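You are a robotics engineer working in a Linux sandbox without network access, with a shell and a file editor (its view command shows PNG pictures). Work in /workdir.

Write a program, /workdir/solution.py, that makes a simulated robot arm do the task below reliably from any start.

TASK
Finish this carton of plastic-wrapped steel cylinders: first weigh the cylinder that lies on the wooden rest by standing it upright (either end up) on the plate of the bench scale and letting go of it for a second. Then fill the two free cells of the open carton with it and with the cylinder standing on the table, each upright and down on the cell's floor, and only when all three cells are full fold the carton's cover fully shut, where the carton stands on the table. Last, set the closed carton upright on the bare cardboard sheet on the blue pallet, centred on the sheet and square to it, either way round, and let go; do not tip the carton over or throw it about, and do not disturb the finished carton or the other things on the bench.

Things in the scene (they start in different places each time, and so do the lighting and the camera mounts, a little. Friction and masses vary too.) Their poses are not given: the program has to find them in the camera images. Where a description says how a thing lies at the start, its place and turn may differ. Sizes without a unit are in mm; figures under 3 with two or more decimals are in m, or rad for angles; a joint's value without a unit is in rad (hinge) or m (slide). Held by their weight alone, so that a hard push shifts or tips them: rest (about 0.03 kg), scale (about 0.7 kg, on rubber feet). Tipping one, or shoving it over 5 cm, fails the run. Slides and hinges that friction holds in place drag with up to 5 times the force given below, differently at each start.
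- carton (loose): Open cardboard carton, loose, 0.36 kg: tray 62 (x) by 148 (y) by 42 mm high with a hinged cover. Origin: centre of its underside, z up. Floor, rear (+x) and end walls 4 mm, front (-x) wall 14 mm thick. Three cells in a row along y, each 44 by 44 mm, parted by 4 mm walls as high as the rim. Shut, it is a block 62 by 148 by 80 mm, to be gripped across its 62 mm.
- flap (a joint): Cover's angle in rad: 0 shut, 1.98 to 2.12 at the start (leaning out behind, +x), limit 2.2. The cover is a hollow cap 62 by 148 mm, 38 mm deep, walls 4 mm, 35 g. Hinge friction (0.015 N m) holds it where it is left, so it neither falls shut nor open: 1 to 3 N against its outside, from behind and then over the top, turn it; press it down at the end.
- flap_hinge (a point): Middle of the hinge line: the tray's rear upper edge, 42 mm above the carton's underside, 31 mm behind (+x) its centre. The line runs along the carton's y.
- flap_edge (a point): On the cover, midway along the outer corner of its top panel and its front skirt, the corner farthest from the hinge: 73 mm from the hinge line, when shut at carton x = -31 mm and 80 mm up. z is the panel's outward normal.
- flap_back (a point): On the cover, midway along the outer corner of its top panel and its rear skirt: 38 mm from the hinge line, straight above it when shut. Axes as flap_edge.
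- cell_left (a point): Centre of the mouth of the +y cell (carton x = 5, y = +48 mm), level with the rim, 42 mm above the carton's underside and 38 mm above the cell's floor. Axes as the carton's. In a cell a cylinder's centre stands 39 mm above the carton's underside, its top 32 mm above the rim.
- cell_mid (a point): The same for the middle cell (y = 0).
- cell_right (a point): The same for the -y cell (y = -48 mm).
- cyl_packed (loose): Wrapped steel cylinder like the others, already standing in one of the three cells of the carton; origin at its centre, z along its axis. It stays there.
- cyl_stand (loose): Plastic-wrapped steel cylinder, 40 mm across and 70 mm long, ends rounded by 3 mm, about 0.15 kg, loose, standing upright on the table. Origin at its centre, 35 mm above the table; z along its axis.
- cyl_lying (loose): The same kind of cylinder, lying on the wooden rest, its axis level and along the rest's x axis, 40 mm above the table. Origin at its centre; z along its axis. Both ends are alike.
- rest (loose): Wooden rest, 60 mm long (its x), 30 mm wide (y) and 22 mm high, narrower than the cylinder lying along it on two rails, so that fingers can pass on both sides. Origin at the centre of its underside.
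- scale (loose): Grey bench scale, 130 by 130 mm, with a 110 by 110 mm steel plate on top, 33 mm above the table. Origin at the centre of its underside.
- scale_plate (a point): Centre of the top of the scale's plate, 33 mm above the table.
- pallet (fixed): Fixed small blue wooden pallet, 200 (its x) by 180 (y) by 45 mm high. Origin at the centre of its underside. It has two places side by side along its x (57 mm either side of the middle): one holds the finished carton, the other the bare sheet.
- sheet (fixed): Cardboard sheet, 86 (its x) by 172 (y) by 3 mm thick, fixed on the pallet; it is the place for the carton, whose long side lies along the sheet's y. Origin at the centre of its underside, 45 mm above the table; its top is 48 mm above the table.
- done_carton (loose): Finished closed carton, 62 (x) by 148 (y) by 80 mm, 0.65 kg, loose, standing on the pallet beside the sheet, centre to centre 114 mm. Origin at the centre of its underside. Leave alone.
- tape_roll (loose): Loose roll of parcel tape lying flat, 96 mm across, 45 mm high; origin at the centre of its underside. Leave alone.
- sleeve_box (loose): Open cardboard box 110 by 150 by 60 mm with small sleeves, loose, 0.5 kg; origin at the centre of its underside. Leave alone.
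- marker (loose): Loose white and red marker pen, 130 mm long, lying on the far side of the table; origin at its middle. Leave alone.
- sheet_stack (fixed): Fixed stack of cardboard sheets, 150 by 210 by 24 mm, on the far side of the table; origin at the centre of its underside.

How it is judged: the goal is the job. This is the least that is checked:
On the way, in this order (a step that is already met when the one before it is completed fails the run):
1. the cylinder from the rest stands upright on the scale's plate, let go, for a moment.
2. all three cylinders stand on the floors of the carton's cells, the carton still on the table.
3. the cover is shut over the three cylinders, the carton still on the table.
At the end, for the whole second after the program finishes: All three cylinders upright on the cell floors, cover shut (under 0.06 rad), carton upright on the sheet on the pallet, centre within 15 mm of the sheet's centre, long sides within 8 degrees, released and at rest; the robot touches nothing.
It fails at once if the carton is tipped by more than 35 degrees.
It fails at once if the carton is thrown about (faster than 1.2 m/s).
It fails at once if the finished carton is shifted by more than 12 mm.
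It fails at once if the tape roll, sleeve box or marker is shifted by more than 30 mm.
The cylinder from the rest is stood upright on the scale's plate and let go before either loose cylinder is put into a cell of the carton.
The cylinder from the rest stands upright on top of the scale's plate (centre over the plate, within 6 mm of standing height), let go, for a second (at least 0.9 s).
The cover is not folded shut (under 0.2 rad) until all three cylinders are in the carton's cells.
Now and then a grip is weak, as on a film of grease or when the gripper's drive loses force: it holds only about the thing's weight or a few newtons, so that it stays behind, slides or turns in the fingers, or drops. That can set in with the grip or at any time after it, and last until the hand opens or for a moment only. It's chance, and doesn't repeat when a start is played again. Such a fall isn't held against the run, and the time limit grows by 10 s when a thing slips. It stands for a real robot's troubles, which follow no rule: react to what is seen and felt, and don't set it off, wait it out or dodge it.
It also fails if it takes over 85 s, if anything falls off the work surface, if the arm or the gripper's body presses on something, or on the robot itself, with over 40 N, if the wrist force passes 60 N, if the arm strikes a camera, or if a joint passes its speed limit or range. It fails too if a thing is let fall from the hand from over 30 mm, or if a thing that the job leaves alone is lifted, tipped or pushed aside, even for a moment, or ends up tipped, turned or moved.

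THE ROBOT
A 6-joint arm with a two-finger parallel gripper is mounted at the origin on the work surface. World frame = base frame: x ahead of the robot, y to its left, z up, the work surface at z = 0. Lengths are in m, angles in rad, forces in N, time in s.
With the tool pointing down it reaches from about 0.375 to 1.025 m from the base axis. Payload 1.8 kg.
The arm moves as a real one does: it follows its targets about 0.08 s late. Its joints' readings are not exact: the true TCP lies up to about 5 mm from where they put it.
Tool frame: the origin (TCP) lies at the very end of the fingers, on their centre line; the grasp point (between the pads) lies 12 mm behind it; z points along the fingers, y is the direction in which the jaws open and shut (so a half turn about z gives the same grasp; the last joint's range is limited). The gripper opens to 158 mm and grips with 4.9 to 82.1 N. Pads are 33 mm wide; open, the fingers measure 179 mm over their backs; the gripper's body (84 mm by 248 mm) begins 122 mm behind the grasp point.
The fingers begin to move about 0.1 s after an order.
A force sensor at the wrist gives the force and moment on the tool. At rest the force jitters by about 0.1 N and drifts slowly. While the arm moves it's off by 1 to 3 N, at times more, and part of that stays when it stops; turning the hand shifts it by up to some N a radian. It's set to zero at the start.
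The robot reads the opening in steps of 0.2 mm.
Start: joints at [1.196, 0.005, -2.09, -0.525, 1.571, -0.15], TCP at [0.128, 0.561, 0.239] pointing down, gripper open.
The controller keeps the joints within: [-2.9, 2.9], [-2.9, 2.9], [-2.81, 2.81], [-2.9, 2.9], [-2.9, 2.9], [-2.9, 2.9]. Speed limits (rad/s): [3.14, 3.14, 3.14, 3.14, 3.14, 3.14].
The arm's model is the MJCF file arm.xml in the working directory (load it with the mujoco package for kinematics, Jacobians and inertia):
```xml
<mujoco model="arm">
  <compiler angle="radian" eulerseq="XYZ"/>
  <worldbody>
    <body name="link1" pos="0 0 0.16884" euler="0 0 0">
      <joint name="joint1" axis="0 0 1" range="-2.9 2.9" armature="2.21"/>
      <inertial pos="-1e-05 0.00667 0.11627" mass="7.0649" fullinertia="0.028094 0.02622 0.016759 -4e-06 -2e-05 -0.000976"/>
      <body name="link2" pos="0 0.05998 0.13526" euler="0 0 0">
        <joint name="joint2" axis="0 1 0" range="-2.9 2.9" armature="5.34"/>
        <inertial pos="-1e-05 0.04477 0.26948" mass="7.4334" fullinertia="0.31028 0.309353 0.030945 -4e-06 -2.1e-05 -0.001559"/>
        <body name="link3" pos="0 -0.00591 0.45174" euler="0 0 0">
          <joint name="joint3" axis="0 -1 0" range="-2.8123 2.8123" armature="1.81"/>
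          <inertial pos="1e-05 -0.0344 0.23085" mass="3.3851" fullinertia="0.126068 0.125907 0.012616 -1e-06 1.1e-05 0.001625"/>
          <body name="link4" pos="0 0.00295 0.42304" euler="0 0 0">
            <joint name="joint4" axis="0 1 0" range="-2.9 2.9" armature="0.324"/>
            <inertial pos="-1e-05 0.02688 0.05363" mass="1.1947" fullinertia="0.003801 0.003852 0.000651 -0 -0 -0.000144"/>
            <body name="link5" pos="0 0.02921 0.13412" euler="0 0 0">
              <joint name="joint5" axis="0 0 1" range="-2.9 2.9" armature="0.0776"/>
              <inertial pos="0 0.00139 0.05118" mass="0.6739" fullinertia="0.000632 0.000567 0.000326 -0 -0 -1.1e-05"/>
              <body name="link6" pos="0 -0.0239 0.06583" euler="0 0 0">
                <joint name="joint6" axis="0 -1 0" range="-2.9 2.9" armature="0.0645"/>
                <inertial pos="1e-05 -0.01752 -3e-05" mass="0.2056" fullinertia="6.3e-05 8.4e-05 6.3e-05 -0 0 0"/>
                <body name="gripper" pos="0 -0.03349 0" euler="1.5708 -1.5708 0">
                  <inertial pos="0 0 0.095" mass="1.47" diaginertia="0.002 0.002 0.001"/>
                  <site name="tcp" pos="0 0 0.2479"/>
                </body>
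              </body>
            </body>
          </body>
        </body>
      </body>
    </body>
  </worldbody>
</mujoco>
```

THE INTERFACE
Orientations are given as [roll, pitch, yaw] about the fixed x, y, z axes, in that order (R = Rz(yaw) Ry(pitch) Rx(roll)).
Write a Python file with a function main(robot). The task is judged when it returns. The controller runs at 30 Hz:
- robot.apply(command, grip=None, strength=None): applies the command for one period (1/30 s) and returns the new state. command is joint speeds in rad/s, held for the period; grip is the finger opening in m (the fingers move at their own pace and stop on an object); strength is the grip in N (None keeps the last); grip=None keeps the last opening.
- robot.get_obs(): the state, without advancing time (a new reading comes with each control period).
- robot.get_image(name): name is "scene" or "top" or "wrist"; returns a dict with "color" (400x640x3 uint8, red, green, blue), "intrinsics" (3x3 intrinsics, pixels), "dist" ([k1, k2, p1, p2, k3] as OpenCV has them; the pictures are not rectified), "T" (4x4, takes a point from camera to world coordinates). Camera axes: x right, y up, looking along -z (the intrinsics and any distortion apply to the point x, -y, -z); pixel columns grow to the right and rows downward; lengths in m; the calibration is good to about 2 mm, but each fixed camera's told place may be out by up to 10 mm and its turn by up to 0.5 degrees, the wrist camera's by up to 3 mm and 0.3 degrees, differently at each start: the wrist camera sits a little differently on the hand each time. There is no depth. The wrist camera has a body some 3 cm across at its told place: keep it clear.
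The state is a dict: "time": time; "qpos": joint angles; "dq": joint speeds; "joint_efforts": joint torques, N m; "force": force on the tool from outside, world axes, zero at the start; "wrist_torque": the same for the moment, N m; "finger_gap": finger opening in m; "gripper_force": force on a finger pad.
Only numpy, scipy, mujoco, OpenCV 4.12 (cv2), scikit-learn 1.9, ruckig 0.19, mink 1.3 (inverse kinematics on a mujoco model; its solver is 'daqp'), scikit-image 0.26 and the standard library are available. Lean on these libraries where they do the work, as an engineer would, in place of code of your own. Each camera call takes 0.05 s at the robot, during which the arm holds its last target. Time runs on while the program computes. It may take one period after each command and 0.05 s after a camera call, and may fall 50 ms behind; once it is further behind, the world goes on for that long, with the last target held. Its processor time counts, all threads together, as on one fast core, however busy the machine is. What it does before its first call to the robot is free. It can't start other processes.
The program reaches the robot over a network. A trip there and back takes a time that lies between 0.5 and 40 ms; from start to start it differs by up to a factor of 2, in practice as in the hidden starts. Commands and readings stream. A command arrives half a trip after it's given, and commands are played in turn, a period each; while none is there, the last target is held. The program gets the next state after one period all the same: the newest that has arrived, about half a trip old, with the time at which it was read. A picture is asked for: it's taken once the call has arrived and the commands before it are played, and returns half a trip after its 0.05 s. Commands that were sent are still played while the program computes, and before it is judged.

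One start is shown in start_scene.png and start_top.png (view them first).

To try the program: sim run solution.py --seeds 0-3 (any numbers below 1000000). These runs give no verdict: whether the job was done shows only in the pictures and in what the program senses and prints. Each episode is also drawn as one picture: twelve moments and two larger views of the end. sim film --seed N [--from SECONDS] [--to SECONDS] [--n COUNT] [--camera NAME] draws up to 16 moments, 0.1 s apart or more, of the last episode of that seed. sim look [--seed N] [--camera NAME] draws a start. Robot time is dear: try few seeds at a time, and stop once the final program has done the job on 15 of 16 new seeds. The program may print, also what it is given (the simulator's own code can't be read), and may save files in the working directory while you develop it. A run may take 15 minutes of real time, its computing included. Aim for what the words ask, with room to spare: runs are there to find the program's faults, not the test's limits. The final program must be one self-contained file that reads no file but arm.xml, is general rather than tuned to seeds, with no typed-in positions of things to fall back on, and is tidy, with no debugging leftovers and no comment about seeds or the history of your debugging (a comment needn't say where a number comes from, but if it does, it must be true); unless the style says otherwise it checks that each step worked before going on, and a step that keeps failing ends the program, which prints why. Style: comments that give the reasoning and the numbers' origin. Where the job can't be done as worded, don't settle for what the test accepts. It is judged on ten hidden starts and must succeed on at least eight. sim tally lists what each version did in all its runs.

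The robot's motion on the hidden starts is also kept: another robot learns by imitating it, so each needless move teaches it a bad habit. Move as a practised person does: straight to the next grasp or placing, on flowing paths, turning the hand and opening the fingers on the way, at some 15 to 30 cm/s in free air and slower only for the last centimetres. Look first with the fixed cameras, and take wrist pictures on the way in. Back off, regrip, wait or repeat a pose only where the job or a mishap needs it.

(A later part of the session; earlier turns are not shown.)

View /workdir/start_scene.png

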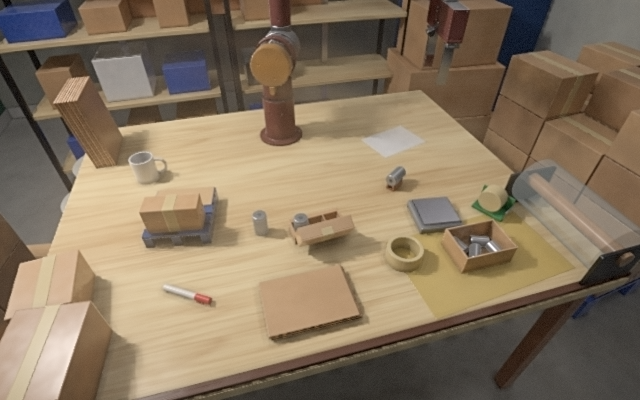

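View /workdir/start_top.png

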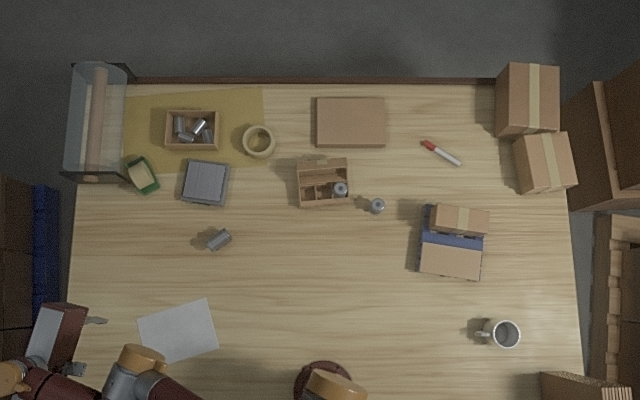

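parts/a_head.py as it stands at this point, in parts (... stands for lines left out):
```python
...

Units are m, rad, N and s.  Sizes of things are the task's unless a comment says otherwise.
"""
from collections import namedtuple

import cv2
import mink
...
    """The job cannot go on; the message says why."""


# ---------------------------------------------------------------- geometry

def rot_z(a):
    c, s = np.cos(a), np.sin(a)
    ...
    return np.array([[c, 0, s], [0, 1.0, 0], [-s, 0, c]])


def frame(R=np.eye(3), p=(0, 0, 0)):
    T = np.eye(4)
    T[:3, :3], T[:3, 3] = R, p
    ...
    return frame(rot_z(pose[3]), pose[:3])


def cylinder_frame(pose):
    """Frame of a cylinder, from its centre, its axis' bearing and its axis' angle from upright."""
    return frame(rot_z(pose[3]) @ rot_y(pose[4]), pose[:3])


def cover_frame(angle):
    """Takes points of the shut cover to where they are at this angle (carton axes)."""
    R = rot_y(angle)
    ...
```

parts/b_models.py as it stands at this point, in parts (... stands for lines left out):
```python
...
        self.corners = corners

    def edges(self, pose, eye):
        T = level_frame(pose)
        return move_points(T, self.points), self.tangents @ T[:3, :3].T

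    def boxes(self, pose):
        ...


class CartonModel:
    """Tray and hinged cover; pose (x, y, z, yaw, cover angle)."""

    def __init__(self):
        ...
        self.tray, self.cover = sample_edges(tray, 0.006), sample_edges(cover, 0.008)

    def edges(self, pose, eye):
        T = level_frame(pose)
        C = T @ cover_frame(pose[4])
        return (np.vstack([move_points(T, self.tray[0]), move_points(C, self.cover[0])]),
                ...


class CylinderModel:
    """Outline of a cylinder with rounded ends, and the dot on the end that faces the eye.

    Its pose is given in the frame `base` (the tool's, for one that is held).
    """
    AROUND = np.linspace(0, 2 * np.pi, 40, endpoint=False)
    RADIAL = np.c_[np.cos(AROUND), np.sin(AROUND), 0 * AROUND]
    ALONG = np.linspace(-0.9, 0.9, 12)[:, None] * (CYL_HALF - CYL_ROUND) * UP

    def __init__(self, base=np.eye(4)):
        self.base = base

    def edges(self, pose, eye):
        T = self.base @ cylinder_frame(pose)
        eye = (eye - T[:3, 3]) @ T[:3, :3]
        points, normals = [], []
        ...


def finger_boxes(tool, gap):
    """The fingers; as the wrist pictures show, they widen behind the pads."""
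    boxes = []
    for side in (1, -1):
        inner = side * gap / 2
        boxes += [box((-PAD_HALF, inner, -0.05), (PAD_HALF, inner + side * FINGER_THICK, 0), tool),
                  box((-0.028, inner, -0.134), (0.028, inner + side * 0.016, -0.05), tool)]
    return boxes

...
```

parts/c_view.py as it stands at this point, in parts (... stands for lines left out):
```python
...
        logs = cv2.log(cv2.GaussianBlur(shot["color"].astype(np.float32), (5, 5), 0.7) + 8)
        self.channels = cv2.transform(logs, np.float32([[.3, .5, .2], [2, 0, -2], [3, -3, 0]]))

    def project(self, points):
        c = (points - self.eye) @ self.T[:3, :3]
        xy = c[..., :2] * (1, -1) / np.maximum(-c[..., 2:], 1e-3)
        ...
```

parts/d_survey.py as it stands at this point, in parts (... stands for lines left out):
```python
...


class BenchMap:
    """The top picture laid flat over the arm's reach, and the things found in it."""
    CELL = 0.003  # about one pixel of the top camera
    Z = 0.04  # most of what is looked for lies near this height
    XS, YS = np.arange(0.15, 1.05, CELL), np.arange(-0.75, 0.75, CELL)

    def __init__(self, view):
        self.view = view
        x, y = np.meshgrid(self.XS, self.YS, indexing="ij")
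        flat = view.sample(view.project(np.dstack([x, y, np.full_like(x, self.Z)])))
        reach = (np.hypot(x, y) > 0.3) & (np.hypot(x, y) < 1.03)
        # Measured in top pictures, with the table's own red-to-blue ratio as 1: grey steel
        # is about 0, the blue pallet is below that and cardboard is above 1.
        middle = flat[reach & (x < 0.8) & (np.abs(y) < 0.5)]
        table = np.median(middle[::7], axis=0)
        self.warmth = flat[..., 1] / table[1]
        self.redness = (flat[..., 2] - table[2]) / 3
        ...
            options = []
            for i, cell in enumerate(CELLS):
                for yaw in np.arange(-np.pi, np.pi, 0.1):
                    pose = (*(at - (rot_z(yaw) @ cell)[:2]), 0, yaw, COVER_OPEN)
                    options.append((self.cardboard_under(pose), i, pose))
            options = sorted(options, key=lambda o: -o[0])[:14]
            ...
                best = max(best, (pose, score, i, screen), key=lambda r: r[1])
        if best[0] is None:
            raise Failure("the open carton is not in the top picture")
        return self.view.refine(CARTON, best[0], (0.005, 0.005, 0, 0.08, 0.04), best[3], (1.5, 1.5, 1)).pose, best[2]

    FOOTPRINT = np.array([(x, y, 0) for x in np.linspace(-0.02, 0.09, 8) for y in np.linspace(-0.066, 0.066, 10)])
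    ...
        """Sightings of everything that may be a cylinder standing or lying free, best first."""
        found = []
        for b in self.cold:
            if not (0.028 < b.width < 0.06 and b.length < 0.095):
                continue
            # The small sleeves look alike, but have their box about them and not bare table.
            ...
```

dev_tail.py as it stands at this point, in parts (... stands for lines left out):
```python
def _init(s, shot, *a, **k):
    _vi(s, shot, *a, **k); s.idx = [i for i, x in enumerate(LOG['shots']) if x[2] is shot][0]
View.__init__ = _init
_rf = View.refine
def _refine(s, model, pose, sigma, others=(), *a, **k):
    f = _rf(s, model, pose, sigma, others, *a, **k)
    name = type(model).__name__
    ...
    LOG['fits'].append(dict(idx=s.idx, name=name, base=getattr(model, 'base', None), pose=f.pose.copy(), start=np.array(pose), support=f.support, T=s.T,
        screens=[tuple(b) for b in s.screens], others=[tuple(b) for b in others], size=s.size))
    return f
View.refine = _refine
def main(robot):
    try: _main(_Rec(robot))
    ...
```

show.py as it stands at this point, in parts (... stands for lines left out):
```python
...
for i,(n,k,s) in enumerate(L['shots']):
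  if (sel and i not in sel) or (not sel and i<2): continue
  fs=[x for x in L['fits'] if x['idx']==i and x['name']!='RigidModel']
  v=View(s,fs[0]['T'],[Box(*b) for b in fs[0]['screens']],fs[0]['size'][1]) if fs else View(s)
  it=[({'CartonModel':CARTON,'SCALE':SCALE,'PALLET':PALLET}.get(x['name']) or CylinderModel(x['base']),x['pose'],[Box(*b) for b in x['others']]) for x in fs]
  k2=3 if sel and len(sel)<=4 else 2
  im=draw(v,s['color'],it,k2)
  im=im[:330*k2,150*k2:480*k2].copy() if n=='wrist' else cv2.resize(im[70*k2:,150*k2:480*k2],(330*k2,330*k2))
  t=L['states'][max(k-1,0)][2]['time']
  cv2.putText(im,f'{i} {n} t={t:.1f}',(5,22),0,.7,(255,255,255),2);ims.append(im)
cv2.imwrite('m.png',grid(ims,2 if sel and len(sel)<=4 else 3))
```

```bash
cd /workdir; python - <<'E'
p='parts/a_head.py';s=open(p).read()
s=s.replace("from collections import namedtuple\n","import copy\nfrom collections import deque, namedtuple\n")
s=s.replace('''# ---------------------------------------------------------------- geometry
''','''class Mishap(Exception):
    """A step went wrong in a way that another try may mend."""


# ---------------------------------------------------------------- geometry
''')
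s=s.replace('''def frame(R''','''def rot_x(a):
    c, s = np.cos(a), np.sin(a)
    return np.array([[1.0, 0, 0], [0, c, -s], [0, s, c]])


def frame(R''')
s=s.replace('''def cover_frame(''','''def carton_frame(pose):
    """Frame of the carton, from (x, y, z, yaw, cover angle, tilt about its own x)."""
    return frame(rot_z(pose[3]) @ rot_x(pose[5]), pose[:3])


def cover_frame(''')
open(p,'w').write(s)

p='parts/b_models.py';s=open(p).read()
s=s.replace('"""Tray and hinged cover; pose (x, y, z, yaw, cover angle)."""','"""Tray and hinged cover; pose as for carton_frame."""')
s=s.replace("T = level_frame(pose)\n        C =","T = carton_frame(pose)\n        C =").replace("T = level_frame(pose)\n        return [box((-0.031","T = carton_frame(pose)\n        return [box((-0.031")
s=s.replace('''faces the eye.

    Its pose is given in the frame `base` (the tool's, for one that is held).
    """''','''faces the eye."""''')
s=s.replace('''    def __init__(self, base=np.eye(4)):
        self.base = base

''','').replace("self.base @ cylinder_frame","cylinder_frame")
s=s.replace('"""The fingers; as the wrist pictures show, they widen behind the pads."""','"""The fingers; wrist pictures show them some 35 by 13 mm in section behind the pads."""')
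s=s.replace("box((-0.028, inner, -0.134), (0.028, inner + side * 0.016, -0.05), tool)","box((-0.019, inner, -0.134), (0.019, inner + side * 0.015, -0.05), tool)")
open(p,'w').write(s)

p='parts/c_view.py';s=open(p).read()
s=s.replace('''    def project(self''','''    def in_frame(self, T):
        """The same picture for fitting in another frame, such as the tool's."""
        other, back = copy.copy(self), np.linalg.inv(T)
        other.T = back @ self.T
        other.eye = other.T[:3, 3]
        other.screens = [Box(back @ b.T, b.half) for b in self.screens]
        return other

    def clear_pixels(self):
        """Mask of the picture without what the screens and the gripper's body cover."""
        mask = np.zeros(self.channels.shape[:2], np.uint8)
        mask[:self.size[1]] = 1
        for b in self.screens:
            cv2.fillConvexPoly(mask, cv2.convexHull(np.int32(self.project(box_points(b, 1.0)))), 0)
        return mask

    def project(self''')
open(p,'w').write(s)

p='parts/d_survey.py';s=open(p).read()
s=s.replace('"""The top picture laid flat','"""A picture laid flat')
s=s.replace('''        flat = view.sample(view.project(np.dstack([x, y, np.full_like(x, self.Z)])))
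        reach = (np.hypot(x, y) > 0.3) & (np.hypot(x, y) < 1.03)
''','''        pixels = np.float32(view.project(np.dstack([x, y, np.full_like(x, self.Z)])))
        flat = view.sample(pixels)
        reach = (np.hypot(x, y) > 0.25) & (np.hypot(x, y) < 1.03)
        reach &= cv2.remap(view.clear_pixels(), pixels, None, cv2.INTER_NEAREST) > 0
''')
s=s.replace("middle = flat[reach & (x < 0.8) & (np.abs(y) < 0.5)]\n        table = np.median(middle[::7], axis=0)","table = np.median(flat[reach & (np.hypot(x, y) < 0.85)][::7], axis=0)")
s=s.replace("np.arange(0.15, 1.05, CELL)","np.arange(0.1, 1.05, CELL)")
s=s.replace("0, yaw, COVER_OPEN)","0, yaw, COVER_OPEN, 0)").replace("(0.005, 0.005, 0, 0.08, 0.04)","(0.005, 0.005, 0, 0.08, 0.04, 0)")
s=s.replace("0.028 < b.width < 0.06 and b.length < 0.095","0.028 < b.width < 0.065 and b.length < 0.115")
open(p,'w').write(s)

p='parts/e_arm.py';s=open(p).read()
s=s.replace("FAST, NEAR, FEEL = 0.30, 0.12, 0.015","FAST, NEAR, FEEL = 0.28, 0.13, 0.02")
s=s.replace('''def shifted(''','''def hand_pose(tool, yaw_near):
    yaw = nearest_turn(np.arctan2(tool[0, 1], -tool[1, 1]), yaw_near, 2 * np.pi)
    return np.array([*(tool[:3, 3] - GRASP_BACK * tool[:3, 2]), yaw, np.arctan2(-tool[2, 0], -tool[2, 2])])


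def shifted(''')
s=s.replace('''class Stroke:''','''def path_lengths(path):
    return np.append(0, np.cumsum(np.linalg.norm(np.diff(path, axis=0) * PATH_METRIC, axis=1)))


class Stroke:''',1)
s=s.replace("self.lengths = np.append(0, np.cumsum(np.linalg.norm(np.diff(path, axis=0) * PATH_METRIC, axis=1)))","self.lengths = path_lengths(path)")
s=s.replace("[speed], [1.0], [7.0]","[speed], [0.9], [6.0]")
s=s[:s.index("class Arm:")]+'''class Arm:
    """Streams smooth hand paths to the robot and keeps the newest state."""
    LAG = 0.08  # the arm follows its targets this late
    TRIM_RATE = 4.0  # per second; well below what the lag would make unstable (about 1.5 / LAG)
    BUMP_FORCE = 28.0  # above sensor error plus the carton's weight, and under half the wrist's limit

    def __init__(self, robot, model):
        self.robot = robot
        self.state = robot.get_obs()
        self.reading = mink.Configuration(model)
        self.wanted = mink.Configuration(model, self.state["qpos"])
        self.task = mink.FrameTask("tcp", "site", position_cost=1.0, orientation_cost=0.3)
        speeds = {model.joint(i).name: 2.4 for i in range(6)}  # three quarters of the limit
        self.limits = [mink.ConfigurationLimit(model, min_distance_from_limits=0.05),
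                       mink.VelocityLimit(model, speeds)]
        self.history = deque([(self.time, self.wanted.q)], maxlen=12)
        self.trim = np.zeros(6)
        self.pose = hand_pose(self.tool(), 0.0)  # where the target is now
        self.goal = self.pose.copy()  # where it will be once all strokes have ended
        self.pace = np.zeros(5)  # its change in the last period
        self.strokes = []
        self.opening, self.strength = self.gap, None
        self.watch = None  # called after every period while something is held; raises Mishap

    @property
    def gap(self):
        return self.state["finger_gap"]

    @property
    def time(self):
        return self.state["time"]

    @property
    def lift_force(self):
        return self.state["force"][2]

    def tool(self):
        self.reading.update(self.state["qpos"])
        return self.reading.get_transform_frame_to_world("tcp", "site").as_matrix()

    def measured(self):
        return hand_pose(self.tool(), self.pose[3])

    def tick(self, pace=None):
        self.pace = sum((stroke.advance() for stroke in self.strokes), np.zeros(5)) if pace is None else pace
        self.pose = self.pose + self.pace
        self.strokes = [stroke for stroke in self.strokes if stroke.time_left > 0]
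        self.task.set_target(mink.SE3.from_matrix(tool_frame(self.pose)))
        speeds = mink.solve_ik(self.wanted, [self.task], DT, "daqp", damping=1e-6, limits=self.limits)
        self.wanted.integrate_inplace(speeds, DT)
        # Friction leaves the joints up to 8 mrad (4 mm) off their targets, more than a cell's
        # play, so that error is integrated away.  A fast joint's error is mostly doubt about the lag.
        times, joints = zip(*self.history)
        due = np.array([np.interp(self.time - self.LAG, times, q) for q in np.transpose(joints)])
        error = (due - self.state["qpos"]) / (1 + (self.state["dq"] / 0.3) ** 2)
        trim = np.clip(self.trim + self.TRIM_RATE * DT * error, -0.015, 0.015)
        self.state = self.robot.apply(speeds + (trim - self.trim) / DT, grip=self.opening, strength=self.strength)
        self.trim = trim
        self.history.append((self.time, self.wanted.q))

    def step(self):
        """One period, with the checks that hold all the time."""
        self.tick()
        if np.linalg.norm(self.state["force"]) > self.BUMP_FORCE:
            away = 0.01 * unit(self.state["force"])
            self.strokes, self.goal = [], self.pose.copy()
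            self.start([shifted(self.measured(), away)], NEAR)
            while self.strokes:
                self.tick()
            raise Mishap("the hand ran into something")
        if self.watch:
            self.watch()

    def start(self, waypoints, speed=FAST, radius=0.03):
        path = rounded([self.goal] + [np.array(p, float) for p in waypoints], radius)
        self.strokes.append(Stroke(path, speed))
        self.goal = path[-1].copy()

    def run(self, lead=0.0, until=None):
        """Play the strokes until `lead` seconds of them are left; True if `until` cut that short."""
        while any(stroke.time_left > lead for stroke in self.strokes):
            self.step()
            if until and until():
                return True
        return False

    def move(self, waypoints, speed=FAST, radius=0.03, lead=0.0, until=None):
        self.start(waypoints, speed, radius)
        return self.run(lead, until)

    def wait(self, seconds, until=None):
        for _ in range(int(round(seconds / DT))):
            if until and until():
                return
            self.step()

    def settle(self, tolerance, seconds=0.6):
        """Let the hand come to within `tolerance` of its target, sideways."""
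        self.wait(seconds, lambda: np.linalg.norm((self.measured() - self.goal)[:2]) < tolerance)

    def brake(self):
        """Give up the strokes and come smoothly to rest."""
        self.strokes, pace = [], self.pace
        for share in (0.8, 0.6, 0.4, 0.2):
            self.tick(share * pace)
        self.goal = self.pose.copy()

    def stop_at_contact(self):
        """Take back what the target has run ahead of the arm, leaving a light touch."""
        self.strokes, self.goal = [], self.pose.copy()
        self.start([shifted(self.goal, max(self.measured()[2] - self.pose[2] - 3e-4, 0) * UP)], NEAR)

    def lower(self, pose, beyond, force=4.0):
        """Go down to the pose, the last 5 mm by feel and up to `beyond` past it.

        Returns the height above the pose at which something was met, or None.
        """
        free = self.lift_force
        # The reading is off by up to 3 N while the arm brakes, so a touch must be firmer then.
        met = self.move([shifted(pose, 0.005 * UP)], 0.1, lead=0.12, until=lambda: self.lift_force - free > force + 4)
        met = met or self.move([shifted(pose, -beyond * UP)], FEEL, until=lambda: self.lift_force - free > force)
        height = self.measured()[2] - pose[2]
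        self.stop_at_contact()
        return height if met else None

    def grip(self, strength):
        """Close the fingers; returns the gap once they have stopped."""
        self.opening, self.strength = 0.0, strength
        gaps = []
        while len(gaps) < 8 or (gaps[-3] - gaps[-1] > 3e-4 and len(gaps) < 60):
            self.step()
            gaps.append(self.gap)
        return self.gap

    def release(self, opening):
        """Open the fingers, and wait until they are clear of what they held."""
        self.watch, self.opening = None, opening
        clear = min(opening - 0.002, self.gap + 0.006)
        self.wait(1.0, lambda: self.gap > clear)


'''
open(p,'w').write(s)
E
cat > parts/f_job.py <<'E'
# ---------------------------------------------------------------- the job

CYL_GRIP, CARTON_GRIP = 25.0, 45.0  # several times what 1.5 N and 8 N of weight need
CYL_OPENING, CELL_OPENING, CARTON_OPENING = 0.066, 0.050, 0.082
TOP_GRIP_DEPTH = 0.024  # of the 32 mm that stand out of a cell
CARTON_TIP_Z = 0.015  # the pads then span tray and cover, about the centre of mass
MARGIN = 0.015  # kept from things in free air
CLUTTER_Z = 0.060  # the tallest thing that is not modelled is the sleeve box
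WRIST_LAST_ROW = 312  # the gripper's body fills the wrist picture below this row
GOOD_FIT = 0.6  # least share of a model's edges that must be found
TRIES = 5


def is_upright(cylinder):
    return abs(np.sin(cylinder[4])) < 0.3


class Job:
    def __init__(self, robot, model):
        self.robot = robot
        self.arm = Arm(robot, model)
        self.held = None  # pose of the held cylinder in the tool frame
        self.carried = None  # frame of the held carton in the tool frame

    def run(self):
        self.survey()
        self.pack(weigh=True)
        self.pack(weigh=False)
        self.finish_carton()

    # ---- what is where

    def survey(self):
        top, wrist = self.robot.get_image("top"), self.robot.get_image("wrist")
        self.calibrate_wrist(wrist)
        self.bench = BenchMap(View(top))
        self.scale, self.pallet = self.bench.scale(), self.bench.pallet()
        self.carton, packed = self.bench.carton()
        self.full = [packed]
        seen = [s.pose for s in self.bench.cylinders(REST_AXIS_Z)
                if np.linalg.norm(s.centre - self.seat(packed)[:2]) > 0.03]
        lying = [p for p in seen if not is_upright(p)]
        standing = [p for p in seen if is_upright(p)]
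        if not lying or not standing:
            raise Failure("the two loose cylinders are not both in the top picture")
        self.loose = [lying[0], standing[0]]  # in the order in which they are packed
        self.look_alikes = lying[1:] + standing[1:]
        self.top_shift = np.zeros(2)
        self.unseen = [*self.loose, self.scale, self.carton, self.pallet]  # by the wrist camera

    def calibrate_wrist(self, shot):
        """The pads are in view, so their place in the picture gives the camera's place on the hand."""
        self.told_mount = np.linalg.inv(self.arm.tool()) @ shot["T"]
        view, pads = View(shot, self.told_mount), pads_model(self.arm.gap)
        pose, _ = view.search(pads, [(0, 0, z, 0) for z in (-0.003, 0, 0.003)], 0.007)
        fit = view.refine(pads, pose, (0.003, 0.003, 0.003, 0.003), radii=(2, 1.5, 1.5))
        error = level_frame(fit.pose) if fit.support > GOOD_FIT else np.eye(4)
        self.mount = np.linalg.inv(error) @ self.told_mount

    def update(self, pose, fitted):
        """Take over a wrist fit.  The top camera's error is nearly the same for all things."""
        if any(pose is p for p in self.unseen):
            self.unseen = [p for p in self.unseen if p is not pose]
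            shift = (fitted - pose)[:2]
            self.top_shift += shift
            for p in self.unseen:
                p[:2] += shift
        pose[:] = fitted

    def seat(self, cell):
        """Pose of a cylinder that stands in the cell."""
        centre = move_points(carton_frame(self.carton), CELLS[cell] + (FLOOR_Z + CYL_HALF) * UP)
        return np.array([*centre, self.carton[3], 0])

    def free_cells(self):
        return [i for i in range(len(CELLS)) if i not in self.full]

    def packed_boxes(self):
        return [cylinder_box(self.seat(i)) for i in self.full]

    def obstacles(self):
        boxes = SCALE.boxes(self.scale) + PALLET.boxes(self.pallet)
        if self.carried is None:
            boxes += CARTON.boxes(self.carton) + self.packed_boxes()
        return boxes + [cylinder_box(p) for p in self.loose[self.held is not None:]]

    def look(self):
        """A wrist picture, and the tool's frame when it was taken."""
        shot = self.robot.get_image("wrist")
        tool = shot["T"] @ np.linalg.inv(self.told_mount)
        return View(shot, tool @ self.mount, finger_boxes(tool, self.arm.gap + 0.002), WRIST_LAST_ROW), tool

    def fit_cylinder(self, view, guess, reach):
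        turns = (0,) if is_upright(guess) else (-0.12, 0, 0.12)
        pose, _ = view.search(CYLINDER, [guess + (0, 0, 0, turn, 0) for turn in turns], reach)
        return view.refine(CYLINDER, pose, (0.005, 0.005, 0.003, 0.1 * (len(turns) > 1), 0))

    def fit_carton(self, view, reach, others=()):
        others = list(others) + self.packed_boxes() * (self.carton[4] > 1)
        pose, _ = view.search(CARTON, [self.carton + (0, 0, 0, t, 0, 0) for t in (-0.03, 0, 0.03)], reach, others)
        return view.refine(CARTON, pose, (0.005, 0.005, 0.004, 0.04, 0.04, 0), others)

    def see_pallet(self, view, others=()):
        """Correct the pallet's place if enough of it is in the picture."""
        pose, _ = view.search(PALLET, [self.pallet], 0.015, others)
        fit = view.refine(PALLET, pose, (0.005, 0.005, 0.003, 0.015), others)
        if fit.support > GOOD_FIT and fit.count > 50:
            self.update(self.pallet, fit.pose)

    def see_held(self, view, tool):
        """Measure how the cylinder sits in the fingers: it may have slid or turned."""
        view, sigma = view.in_frame(tool), (0.003, 0.0005, 0.003, 0, 0.03)
        fit = view.refine(CYLINDER, view.search(CYLINDER, [self.held], 0.004)[0], sigma)
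        if fit.support < 0.8:
            for z in np.arange(-0.03, 0.035, 0.012):
                poses = [(0, 0, z, 0, a) for a in np.arange(-np.pi / 2, np.pi / 2, 0.2)]
                other = view.refine(CYLINDER, view.search(CYLINDER, poses, 0.035)[0], (0.005, 0.002, 0.008, 0, 0.1))
                if other.support > fit.support + 0.05 and abs(other.pose[1]) < 0.003:
                    fit = other
        if fit.support > 0.5:
            self.held = fit.pose * (1, 0, 1, 1, 1)  # the jaws centre it
            self.held[4] = nearest_turn(self.held[4], 0, np.pi)

    # ---- getting about

    def hand_points(self, gap):
        """Points on the hand and on what it holds, in the tool frame."""
        body = box((-0.042, -0.124, -0.2), (0.042, 0.124, -0.134))
        camera = Box(frame(p=self.mount[:3, 3]), np.full(3, 0.02))
        points = [box_points(b, 0.025) for b in finger_boxes(np.eye(4), gap)]
        points += [box_points(body, 0.07), box_points(camera, 0.05)]
        if self.held is not None:
            points.append(box_points(cylinder_box(self.held), 0.04))
        if self.carried is not None:
            points.append(box_points(box((-0.031, -0.074, 0), (0.031, 0.074, SHUT_Z), self.carried), 0.045))
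        return np.vstack(points)

    @staticmethod
    def clearance(poses, points, boxes):
        """For each hand pose, the distance to the nearest box and the height of the lowest point."""
        world = np.array([move_points(tool_frame(p), points) for p in poses])
        return np.min([box_distance(b, world).min(axis=1) for b in boxes], axis=0), world[..., 2].min(axis=1)

    def best_pose(self, candidates, approach, gap, toward):
        """The hand pose with room about it and in easy reach that needs the least turning."""
        points, boxes = self.hand_points(gap), self.obstacles()
        if self.held is None and self.loose:
            boxes = boxes[:-len(self.loose)] + boxes[len(boxes) - len(self.loose) + 1:]  # not the one to be gripped
        room, lowest = self.clearance(candidates, points[points[:, 2] < 0.001] if self.held is None
                                      else points[:-12], boxes)
        room = np.minimum(room, self.clearance([approach(p) for p in candidates], points, boxes)[0])
        costs = []
        for pose, free, low in zip(candidates, room, lowest):
            wrist = backed_off(pose, 0.27)[:2]  # the last joint's place
            last_joint = np.arctan2(wrist[1], wrist[0]) - 0.15 - pose[3]  # exact to 0.15 rad or so
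            costs.append(abs(pose[3] - toward[3]) + 0.5 * abs(pose[4] - toward[4])
                         + 200 * max(MARGIN - free, 0) + 2000 * max(0.003 - min(free, low), 0)
                         + 50 * max(0.39 - np.linalg.norm(wrist), 0) + 20 * max(abs(last_joint) - 2.45, 0))
        return candidates[int(np.argmin(costs))]

    def travel(self, target, opening=None):
        """Go to the target on the lowest arc that clears everything, opening the fingers on the way."""
        arm = self.arm
        start = arm.goal.copy()
        points, boxes = self.hand_points(arm.opening if arm.opening > arm.gap else arm.gap), self.obstacles()
        for level in min(start[2], target[2]) + np.arange(0, 0.2, 0.0125):
            corners = [shifted(p, max(level - p[2], 0) * UP) for p in (start, target)]
            path = rounded([start, *corners, target], 0.08)
            lengths = path_lengths(path)
            poses = np.transpose([np.interp(np.linspace(0, lengths[-1], 26), lengths, c) for c in path.T])
            # Straight up from the start and down to the target is free; less room will do close by.
            aside = np.min([np.linalg.norm((poses - p) * PATH_METRIC * (1, 1, 0, 1, 1), axis=1)
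                            for p in (start, target)], axis=0)
            room, lowest = self.clearance(poses, points, boxes)
            if np.all((aside < 0.002) | (room > np.minimum(aside, MARGIN))) and \
                    np.all((aside < 0.05) | (lowest > CLUTTER_Z + 0.01)):
                break
        arm.start([*corners, target], FAST, 0.08)
        if opening:
            arm.run(until=lambda: np.linalg.norm((arm.pose - start) * PATH_METRIC) > 0.05)
            arm.opening = opening
        arm.run(lead=0.05)

    def carton_yaw(self):
        """Jaws across the carton.  Of the two ways round, this keeps the last joint in range at the pallet."""
        return nearest_turn(self.carton[3] + np.pi / 2, -np.pi / 2, np.pi)

    # ---- cylinders

    def pack(self, weigh):
        """Bring the next loose cylinder into a cell, by way of the scale if it must be weighed or regripped."""
        lost = False
        for _ in range(TRIES):
            try:
                if self.held is None:
                    if lost and self.find_cylinder():
                        if weigh:
                            raise Failure("the cylinder fell into a cell before it was weighed")
                        break
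                    self.pick_cylinder(to_scale=weigh)
                if weigh or not self.fits_in_cell():
                    self.stand_on_scale()
                    weigh = False
                    self.close_on_cylinder()
                self.insert()
                break
            except Mishap as mishap:
                print(f"{self.arm.time:.1f} s: {mishap}")
                self.recover_hand()
                lost = True
        else:
            raise Failure(f"no success in {TRIES} tries at packing a cylinder")
        self.loose.pop(0)

    def recover_hand(self):
        self.arm.brake()
        if self.held is None and self.carried is None:
            self.arm.watch = None

    def grasp_for(self, cylinder, yaw, lean):
        if is_upright(cylinder):
            return np.array([*cylinder[:2], cylinder[2] + CYL_HALF - TOP_GRIP_DEPTH + GRASP_BACK, yaw, 0])
        # About the middle, so that its weight does not turn it.  On the table the tips' corners need room.
        dip = GRASP_BACK * np.cos(lean) + PAD_HALF * abs(np.sin(lean))
        rise = max(dip + 0.005 - CYL_R, 0) if cylinder[2] < 0.03 else 0
        return np.array([*cylinder[:2], cylinder[2] + rise, nearest_turn(cylinder[3], yaw, np.pi), lean])

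    def pick_cylinder(self, to_scale):
        arm, cylinder = self.arm, self.loose[0]
        yaw = self.carton_yaw()
        if is_upright(cylinder):
            back = 0.05
            options = [self.grasp_for(cylinder, yaw + turn, 0) for turn in np.linspace(-1.5, 1.5, 13)]
        else:
            # Leaning one way to pick and the other way to set down shares out the quarter turn.
            back = 0.085
            options = [self.grasp_for(cylinder, yaw + turn, lean)
                       for turn in (-np.pi, 0, np.pi) for lean in (-np.pi / 4, np.pi / 4, -0.55, 0.55)]
        grasp = self.best_pose(options, lambda p: backed_off(p, back / 2), CYL_OPENING,
                               toward=(0, 0, 0, yaw, -np.pi / 4 * (not is_upright(cylinder))))
        self.travel(backed_off(grasp, back), CYL_OPENING)
        view, _ = self.look()
        fit = self.fit_cylinder(view, cylinder, 0.03)
        if fit.support < GOOD_FIT:
            raise Mishap("the cylinder is not where it was")
        self.update(cylinder, fit.pose)
        grasp = self.grasp_for(cylinder, grasp[3], grasp[4])
        arm.move([backed_off(grasp, back / 2), grasp], NEAR)
        if not to_scale:
            self.see_pallet(view)
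        self.close_on_cylinder()

    def close_on_cylinder(self):
        arm = self.arm
        gap = arm.grip(CYL_GRIP)
        if abs(gap - 2 * CYL_R) > 0.004:
            arm.release(max(CYL_OPENING, gap + 0.01))
            raise Mishap(f"the fingers closed to {1000 * gap:.0f} mm, not on the cylinder")
        inside = np.linalg.inv(arm.tool()) @ cylinder_frame(self.loose[0])
        tilt = nearest_turn(np.arctan2(inside[0, 2], inside[2, 2]), 0, np.pi)
        self.held = np.array([inside[0, 3], 0, inside[2, 3], 0, tilt])

        def watch():
            if arm.gap < gap - 0.008:
                self.held = None
                raise Mishap("the cylinder slipped out of the fingers")
        arm.watch = watch

    def holding_at(self, centre, yaw, tilt=0.0):
        """The hand pose that puts the held cylinder's centre there, its axis `tilt` from upright."""
        pose = np.array([0, 0, 0, yaw, self.held[4] + tilt])
        return shifted(pose, centre[:3] - move_points(tool_frame(pose), self.held[:3]))

    def fits_in_cell(self):
        """Would the fingertips stay above the rim, and the hand near upright?"""
        pose = self.holding_at((FLOOR_Z + CYL_HALF) * UP, 0)
        tips = tool_frame(pose)[2, 3] - PAD_HALF * abs(np.sin(pose[4]))
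        return abs(pose[4]) < 0.25 and tips > RIM_Z + 0.002

    def stand_on_scale(self):
        """Stand the cylinder on the plate and leave it alone while the hand comes upright over it."""
        arm = self.arm
        centre = self.scale[:3] + (PLATE_Z + CYL_HALF) * UP
        for _ in range(2):  # once more only if it has turned in the fingers on the way
            tilt = self.held[4]
            if abs(tilt) > 1.15:
                self.lay_down()
            yaw = (arm.goal[3] + self.carton_yaw()) / 2
            options = [self.holding_at(centre, yaw + turn) for turn in np.linspace(-3, 3, 25)]
            place = self.best_pose(options, lambda p: shifted(p, 0.03 * UP), CYL_OPENING, (0, 0, 0, yaw, tilt))
            self.travel(shifted(place, 0.03 * UP))
            self.see_held(*self.look())
            if abs(self.held[4] - tilt) < 0.15:
                break
        place = self.holding_at(centre, place[3])
        arm.start([shifted(place, 0.012 * UP)], NEAR)
        arm.run(lead=0.25)
        arm.lower(place, beyond=0.008)
        cylinder = self.loose[0]
        cylinder[:] = (*move_points(arm.tool(), self.held[:3])[:2], centre[2], 0, 0)
        self.held = None
        arm.release(CYL_OPENING)
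        let_go = arm.time
        yaw = self.carton_yaw()
        options = [self.grasp_for(cylinder, place[3] + share * (yaw - place[3]), 0) for share in (1, 0.5, 0)]
        grasp = self.best_pose(options, lambda p: p, CYL_OPENING, (0, 0, 0, yaw, 0))
        distance = np.linalg.norm((grasp - arm.goal) * PATH_METRIC)
        arm.move([grasp], np.clip(distance / 0.9, 0.05, FAST), lead=0.05)
        fit = self.fit_cylinder(self.look()[0], cylinder, 0.008)
        if fit.support < GOOD_FIT:
            raise Mishap("the cylinder did not stay upright on the scale")
        cylinder[:2] = fit.pose[:2]
        arm.start([self.grasp_for(cylinder, grasp[3], 0)], NEAR)
        arm.wait(let_go + 1.15 - arm.time)  # the fingers take another 0.2 s to get there

    def lay_down(self):
        """For a cylinder that sits too askew to be stood up: lay it on bare table, to be picked anew."""
        arm = self.arm
        spot = self.bench.bare_spot(arm.goal[:2] - self.top_shift) + self.top_shift
        tilt = -np.sign(self.held[4]) * np.pi / 2
        place = self.holding_at(np.append(spot, CYL_R), arm.goal[3], tilt)
        self.travel(shifted(place, 0.03 * UP))
        arm.lower(place, beyond=0.008)
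        self.loose[0][:] = (*spot, CYL_R, place[3], np.pi / 2)
        self.held = None
        arm.release(CYL_OPENING)
        arm.move([shifted(arm.goal, 0.05 * UP)], NEAR)
        raise Mishap("the cylinder had turned in the fingers and was laid down")

    def insert(self):
        arm = self.arm
        cell = min(self.free_cells(), key=lambda i: np.linalg.norm(self.seat(i)[:2] - arm.goal[:2]))
        # The picture is taken with the cylinder's foot 18 mm over its neighbours' tops.
        self.travel(shifted(self.holding_at(self.seat(cell), self.carton_yaw()), 0.088 * UP))
        view, tool = self.look()
        self.see_held(view, tool)
        if not self.fits_in_cell():
            raise Mishap("the cylinder has shifted in the fingers and must be regripped")
        fit = self.fit_carton(view, 0.025, [cylinder_box(self.held, tool)])
        if fit.support < 0.5:
            raise Mishap("the carton is not where it was")
        self.update(self.carton, fit.pose)
        place = self.holding_at(self.seat(cell), self.carton_yaw())
        depth = RIM_Z - FLOOR_Z
        arm.move([shifted(place, (depth + 0.03) * UP), shifted(place, (depth + 0.005) * UP)], NEAR, 0.02, lead=0.1)
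        arm.settle(0.001)
        # Slowly past the rim, where the rounded foot can still nudge the carton into line.
        free = arm.lift_force
        if arm.move([shifted(place, (depth - 0.006) * UP)], 0.035, lead=0.1, until=lambda: arm.lift_force - free > 9):
            arm.stop_at_contact()
            raise Mishap("the cylinder met the rim")
        arm.lower(place, beyond=0.005)
        view, tool = self.look()
        self.see_held(view, tool)
        if move_points(tool, self.held[:3])[2] > self.seat(cell)[2] + 0.012:
            arm.move([shifted(arm.goal, 0.05 * UP)], NEAR)
            raise Mishap("the cylinder did not go down to the cell's floor")
        self.held = None
        self.full.append(cell)
        arm.release(CELL_OPENING)

    def find_cylinder(self):
        """Look for the cylinder after a slip.  True if it has dropped into a cell and needs no more."""
        raise Failure("lost")

    # ---- the carton

    def at_carton(self, x, z):
        """Hand pose with the fingertips at (x, 0, z) of the carton and the jaws across it."""
        return np.array([*move_points(carton_frame(self.carton), (x, 0, z)) + GRASP_BACK * UP, self.carton_yaw(), 0])

    def pushing(self, angle):
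        """Hand pose in which the shut fingers hold the cover at this angle.

        Going round with the cover, and not sliding on it, keeps friction from jamming it.
        While it leans back, its outer corner rests on the fingers' side 14 mm up; after
        that their tip rests on the panel 14 mm in from the corner.
        """
        inset = 0.014
        if angle > np.pi / 2:
            x, _, z = move_points(cover_frame(angle), (-0.031, 0, SHUT_Z)) - inset * UP
        else:
            x, _, z = move_points(cover_frame(angle), (-0.031 + inset, 0, SHUT_Z))
        return self.at_carton(x + FINGER_THICK, z)

    def shut_cover(self):
        arm, angle = self.arm, self.carton[4]
        over = self.at_carton(0, 0.128)[2]  # the cover's corner swings up to 115 mm
        if angle > 1.3:
            over -= 0.012 * (angle > 1.9)  # wide open it stands 99 mm high at most
            start = shifted(self.pushing(angle), 0.01 * carton_frame(self.carton)[:3, 0])
        else:
            start = shifted(self.pushing(angle), 0.015 * UP)
            over = start[2]
        corners = [shifted(p, max(over - p[2], 0) * UP) for p in (arm.goal, start)]
        arm.start([*corners, start], 0.2, 0.035)
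        arm.run(until=lambda: arm.pose[2] > self.at_carton(0, SHUT_Z + 0.004)[2])
        arm.opening = 0.0
        arm.run(lead=0.15)
        arm.move([self.pushing(a) for a in np.linspace(angle, min(angle, 0.2), 24)], 0.11, lead=0.2)
        height = arm.lower(self.pushing(0), beyond=0.008, force=6.0)
        print('cover', height)
        self.carton[4] = 0.0
        arm.move([self.at_carton(0, SHUT_Z + 0.02)], NEAR, until=lambda: arm.pose[2] > self.at_carton(0, SHUT_Z + 0.002)[2])
        arm.opening = CARTON_OPENING
        arm.run()
        if height is None or height > 0.005:
            raise Mishap("the cover did not come down on the tray")

    def finish_carton(self):
        self.shut_cover()
        self.pick_carton()
        self.place_carton()

    def pick_carton(self):
        arm = self.arm
        arm.wait(1.0, lambda: arm.gap > CARTON_OPENING - 0.008)
        fit = self.fit_carton(self.look()[0], 0.015)
        if fit.support < 0.5:
            raise Mishap("the shut carton is not where it was")
        self.carton[:] = fit.pose
        arm.move([self.at_carton(0, SHUT_Z + 0.005), self.at_carton(0, CARTON_TIP_Z)], NEAR, 0.015)
        gap = arm.grip(CARTON_GRIP)
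        self.carried = np.linalg.inv(arm.tool()) @ carton_frame(self.carton)

    def place_carton(self):
        arm = self.arm

        def holding():
            yaw = nearest_turn(self.pallet[3], self.carton[3], np.pi)
            sheet = frame(rot_z(yaw), move_points(level_frame(self.pallet), (PALLET_PITCH, 0, SHEET_Z)))
            return hand_pose(sheet @ np.linalg.inv(self.carried), arm.goal[3])
        self.travel(shifted(holding(), 0.03 * UP))
        view, tool = self.look()
        self.see_pallet(view, [box((-0.031, -0.074, 0), (0.031, 0.074, SHUT_Z), tool @ self.carried)])
        place = holding()
        arm.move([shifted(place, 0.015 * UP)], NEAR, lead=0.25)
        print('place', arm.lower(place, beyond=0.008, force=7.0))
        T = arm.tool() @ self.carried
        self.carton[:] = (*T[:3, 3], np.arctan2(T[1, 0], T[0, 0]), 0, 0)
        self.carried = None
        arm.release(CARTON_OPENING)
        arm.move([shifted(arm.goal, 0.1 * UP)], 0.2)
        view, _ = self.look()
        self.see_pallet(view, CARTON.boxes(self.carton))
        fit = self.fit_carton(view, 0.015)
        print('end', fit, (np.linalg.inv(level_frame(self.pallet)) @ carton_frame(fit.pose))[:3, 3], fit.pose[3] - self.pallet[3])


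def main(robot):
    model = mujoco.MjModel.from_xml_path("arm.xml")
    try:
        Job(robot, model).run()
    except Failure as failure:
        print("stopped:", failure)
E
python - <<'E'
s=open('dev_tail.py').read()
s=s.replace("    return f\nView.refine","    if s.idx>1 and not QUIET: print(f'  fit{s.idx} {name[:6]}',f.pose,f'sup {f.support:.2f} n {f.count} d',(f.pose-np.array(pose))[:3]*1000)\n    return f\nQUIET=False\nView.refine")
s+='''
_lw = Arm.lower
def _lower(s, *a, **k):
    h = _lw(s, *a, **k); print(f'  lower t={s.time:.2f}', h and round(h*1000,1)); return h
Arm.lower = _lower
_st = Arm.settle
def _settle(s, *a, **k):
    t = s.time; _st(s, *a, **k); print(f'  settle {s.time-t:.2f}', (s.measured()-s.goal)[:3]*1000)
Arm.settle = _settle
'''
open('dev_tail.py','w').write(s)
s=open('show.py').read()
s=s.replace("""  v=View(s,fs[0]['T'],[Box(*b) for b in fs[0]['screens']],fs[0]['size'][1]) if fs else View(s)
""","")
a=s.index("  it=[(");b=s.index("  im=im[:330")
s=s[:a]+"""  k2=3 if sel and len(sel)<=4 else 2
  im=cv2.resize(s['color'][...,::-1],None,fx=k2,fy=k2,interpolation=cv2.INTER_CUBIC)
  for x in fs:
    v=View(s,x['T'],[Box(*b) for b in x['screens']],x['size'][1])
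    for u in v.visible_edges({'CartonModel':CARTON,'SCALE':SCALE,'PALLET':PALLET}.get(x['name'],CYLINDER),x['pose'],[Box(*b) for b in x['others']])[1]:
      cv2.circle(im,tuple(np.round((u+.5)*k2-.5).astype(int)),1,(0,255,0) if x['support']>.6 else (0,0,255),-1)
"""+s[b:]
s=s.replace("im[:330*k2,150*k2:480*k2].copy() if n=='wrist' else cv2.resize(im[70*k2:,150*k2:480*k2],(330*k2,330*k2))","cv2.resize(im[:330*k2,100*k2:540*k2] if n=='wrist' else im[70*k2:,100*k2:540*k2],(960,720) if k2==3 else (640,480),interpolation=cv2.INTER_AREA)")
open('show.py','w').write(s)
E
sh build.sh; python ttop.py | cut -c1-200 | tail -20; sim run dev.py --seeds 0; python show.py
```

View /workdir/m.png

```text
[0.113 0.041 0.108 0.035] [0.386 0.193] [ 0.582 -0.377  0.     3.332] [ 0.53  -0.018  0.    -0.234  2.075  0.   ] 2 [(1.34, 1), (1.23, 0), (0.93, 0)]
[0.082 0.059 0.066 0.03 ] [0.587 0.393] [ 0.429 -0.299  0.    -0.086] [0.52  0.041 0.    0.163 2.027 0.   ] 2 [(1.32, 1), (1.29, 0), (0.86, 0)]
[0.066 0.054 0.1   0.038] [0.359 0.315] [ 0.432 -0.322  0.     3.303] [ 0.545  0.016  0.    -0.059  1.986  0.   ] 2 [(1.32, 1), (1.27, 0), (1.02, 0)]
[0.059 0.031 0.107 0.033] [0.391 0.215] [ 0.618 -0.363  0.     3.213] [ 0.483  0.028  0.    -0.133  2.05   0.   ] 2 [(1.26, 1), (1.19, 0), (0.86, 0)]
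[0.059 0.032 0.057 0.034] [0.594 0.302] [ 0.428 -0.306  0.     0.179] [ 0.495  0.034  0.    -0.033  2.053  0.   ] 2 [(1.33, 1), (1.29, 0), (1.0, 0)]
[0.06  0.033 0.056 0.031] [0.406 0.319] [ 0.418 -0.389  0.     0.108] [ 0.577 -0.05   0.     0.006  2.009  0.   ] 2 [(1.28, 0), (1.28, 1), (0.97, 0)]
[0.112 0.076 0.06  0.035] [0.319 0.348] [ 0.542 -0.276  0.     3.296] [0.429 0.011 0.    0.073 2.08  0.   ] 2 [(1.32, 1), (1.29, 0), (1.07, 0)]
[0.063 0.041 0.061 0.036] [0.524 0.189] [ 0.419 -0.27   0.     3.314] [0.513 0.001 0.    0.053 2.039 0.   ] 2 [(1.28, 0), (1.27, 1), (1.04, 0)]
[0.104 0.032 0.059 0.031] [0.294 0.327] [ 0.537 -0.368  0.     3.097] [ 0.466  0.053  0.    -0.046  2.067  0.   ] 2 [(1.32, 1), (1.28, 0), (1.0, 0)]
[0.056 0.032 0.099 0.041] [0.451 0.152] [ 0.483 -0.24   0.     0.012] [0.588 0.081 0.    0.039 2.058 0.   ] 2 [(1.24, 0), (1.14, 1), (0.83, 0)]
[0.055 0.03  0.056 0.036] [0.637 0.259] [ 0.511 -0.385  0.     3.195] [ 0.466  0.113  0.    -0.082  2.029  0.   ] 2 [(1.33, 1), (1.29, 0), (1.03, 0)]
[0.054 0.031 0.055 0.03 ] [0.502 0.341] [ 0.388 -0.386  0.     0.118] [ 0.568  0.004  0.    -0.266  2.04   0.   ] 2 [(1.29, 0), (1.27, 1), (0.97, 0), (0.69, 0)]
[0.057 0.035 0.059 0.031] [0.641 0.335] [ 0.582 -0.289  0.     0.141] [ 0.53   0.088  0.    -0.113  2.012  0.   ] 2 [(1.34, 1), (1.25, 0), (0.92, 0)]
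[0.056 0.032 0.057 0.03 ] [0.578 0.219] [ 0.494 -0.366  0.     0.034] [ 0.54   0.046  0.    -0.332  2.056  0.   ] 2 [(1.33, 1), (1.27, 0), (1.07, 0)]
[0.057 0.031 0.057 0.028] [0.546 0.237] [ 0.484 -0.398  0.     0.039] [ 0.486 -0.01   0.    -0.338  2.044  0.   ] 2 [(1.34, 1), (1.3, 0), (1.04, 0)]
[0.057 0.031 0.057 0.035] [0.628 0.347] [ 0.615 -0.356  0.     3.299] [0.535 0.152 0.    0.468 2.052 0.   ] 2 [(1.32, 0), (1.31, 1), (0.96, 0)]
[0.059 0.057 0.055 0.04 ] [0.493 0.324] [ 0.509 -0.383  0.    -0.036] [ 0.479 -0.044  0.    -0.188  2.039  0.   ] 2 [(1.31, 1), (1.26, 0), (0.94, 0), (0.89, 1)]
[0.058 0.033 0.061 0.032] [0.501 0.348] [ 0.56  -0.26   0.     3.023] [0.484 0.061 0.    0.019 2.017 0.   ] 2 [(1.3, 0), (1.3, 1), (0.9, 0)]
[0.081 0.032 0.06  0.025] [0.449 0.407] [ 0.498 -0.203  0.     3.173] [0.514 0.109 0.    0.247 2.023 0.   ] 2 [(1.32, 0), (1.27, 1), (1.06, 0)]
[0.059 0.033 0.057 0.032] [0.449 0.327] [ 0.462 -0.406  0.     0.186] [ 0.512 -0.046  0.    -0.363  2.007  0.   ] 2 [(1.26, 0), (1.2, 1), (0.92, 0)]
seed 0: stopped at 10.88 s: the program stopped with an error, or used up its computing time (10.88 s, 0.1 s of it while the program computed)
  peaks (forces smoothed over 0.04 s; joint_speed as a share of its limit): {'wrist_N': 10.82, 'joint_speed': 0.4}
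  printed:
    Traceback (most recent call last):
      File "/workdir/dev.py", line 1269, in main
        try: _main(_Rec(robot))
             ~~~~~^^^^^^^^^^^^^
      File "/workdir/dev.py", line 1236, in main
        Job(robot, model).run()
        ~~~~~~~~~~~~~~~~~~~~~^^
      File "/workdir/dev.py", line 810, in run
        self.pack(weigh=True)
        ~~~~~~~~~^^^^^^^^^^^^
      File "/workdir/dev.py", line 988, in pack
        self.insert()
        ~~~~~~~~~~~^^
      File "/workdir/dev.py", line 1122, in insert
        fit = self.fit_carton(view, 0.025, [cylinder_box(self.held, tool)])
      File "/workdir/dev.py", line 882, in fit_carton
        others = list(others) + self.packed_boxes() * (self.carton[4] > 1)
                                ~~~~~~~~~~~~~~~~~~~~^~~~~~~~~~~~~~~~~~~~~~
    TypeError: can't multiply sequence by non-int of type 'numpy.bool'
      fit2 Cylind [ 0.5242  0.1919  0.0387 -1.502   1.5708] sup 0.98 n 64 d [-0.056  -0.1151 -1.3025]
      fit3 Cylind [-0.0033 -0.0004 -0.0051  0.      0.7657] sup 0.88 n 64 d [-2.2366 -0.3753  6.9189]
      lower t=7.78 -2.9
      fit4 Cylind [0.379  0.1848 0.0631 0.     0.    ] sup 0.86 n 84 d [ 1.3334  2.8597 -4.9189]
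      fit5 Cylind [ 0.0056 -0.0002  0.0153  0.     -0.007 ] sup 0.79 n 84 d [-1.7333 -0.2711  3.1119]
      fit5 Cylind [-0.0141 -0.0001 -0.0347  0.      0.9993] sup 0.54 n 41 d [ 1.4182  0.1744 -4.6621]
      fit5 Cylind [-0.0198 -0.0001 -0.0247  0.      1.0503] sup 0.38 n 42 d [ 2.6458  1.0345 -6.6842]
      fit5 Cylind [ 0.0104 -0.0003 -0.0002  0.     -0.0936] sup 0.56 n 84 d [-0.0915 -0.4743  5.8318]
      fit5 Cylind [ 0.0087 -0.0003  0.0151  0.      0.087 ] sup 0.80 n 84 d [-2.3582 -1.2053  9.139 ]
      fit5 Cylind [ 0.0049 -0.0004  0.0183  0.      0.0014] sup 0.85 n 84 d [-0.9039  0.2478  0.3012]
      fit5 Cylind [ 0.0044 -0.0005  0.0201  0.      0.0058] sup 0.86 n 84 d [ 2.6179  1.0965 -9.9431]
    LOG data/run_1799217014.93.pkl
seed 0 drawn, picture: /workdir/pics/film_22_0.png
1 run
```

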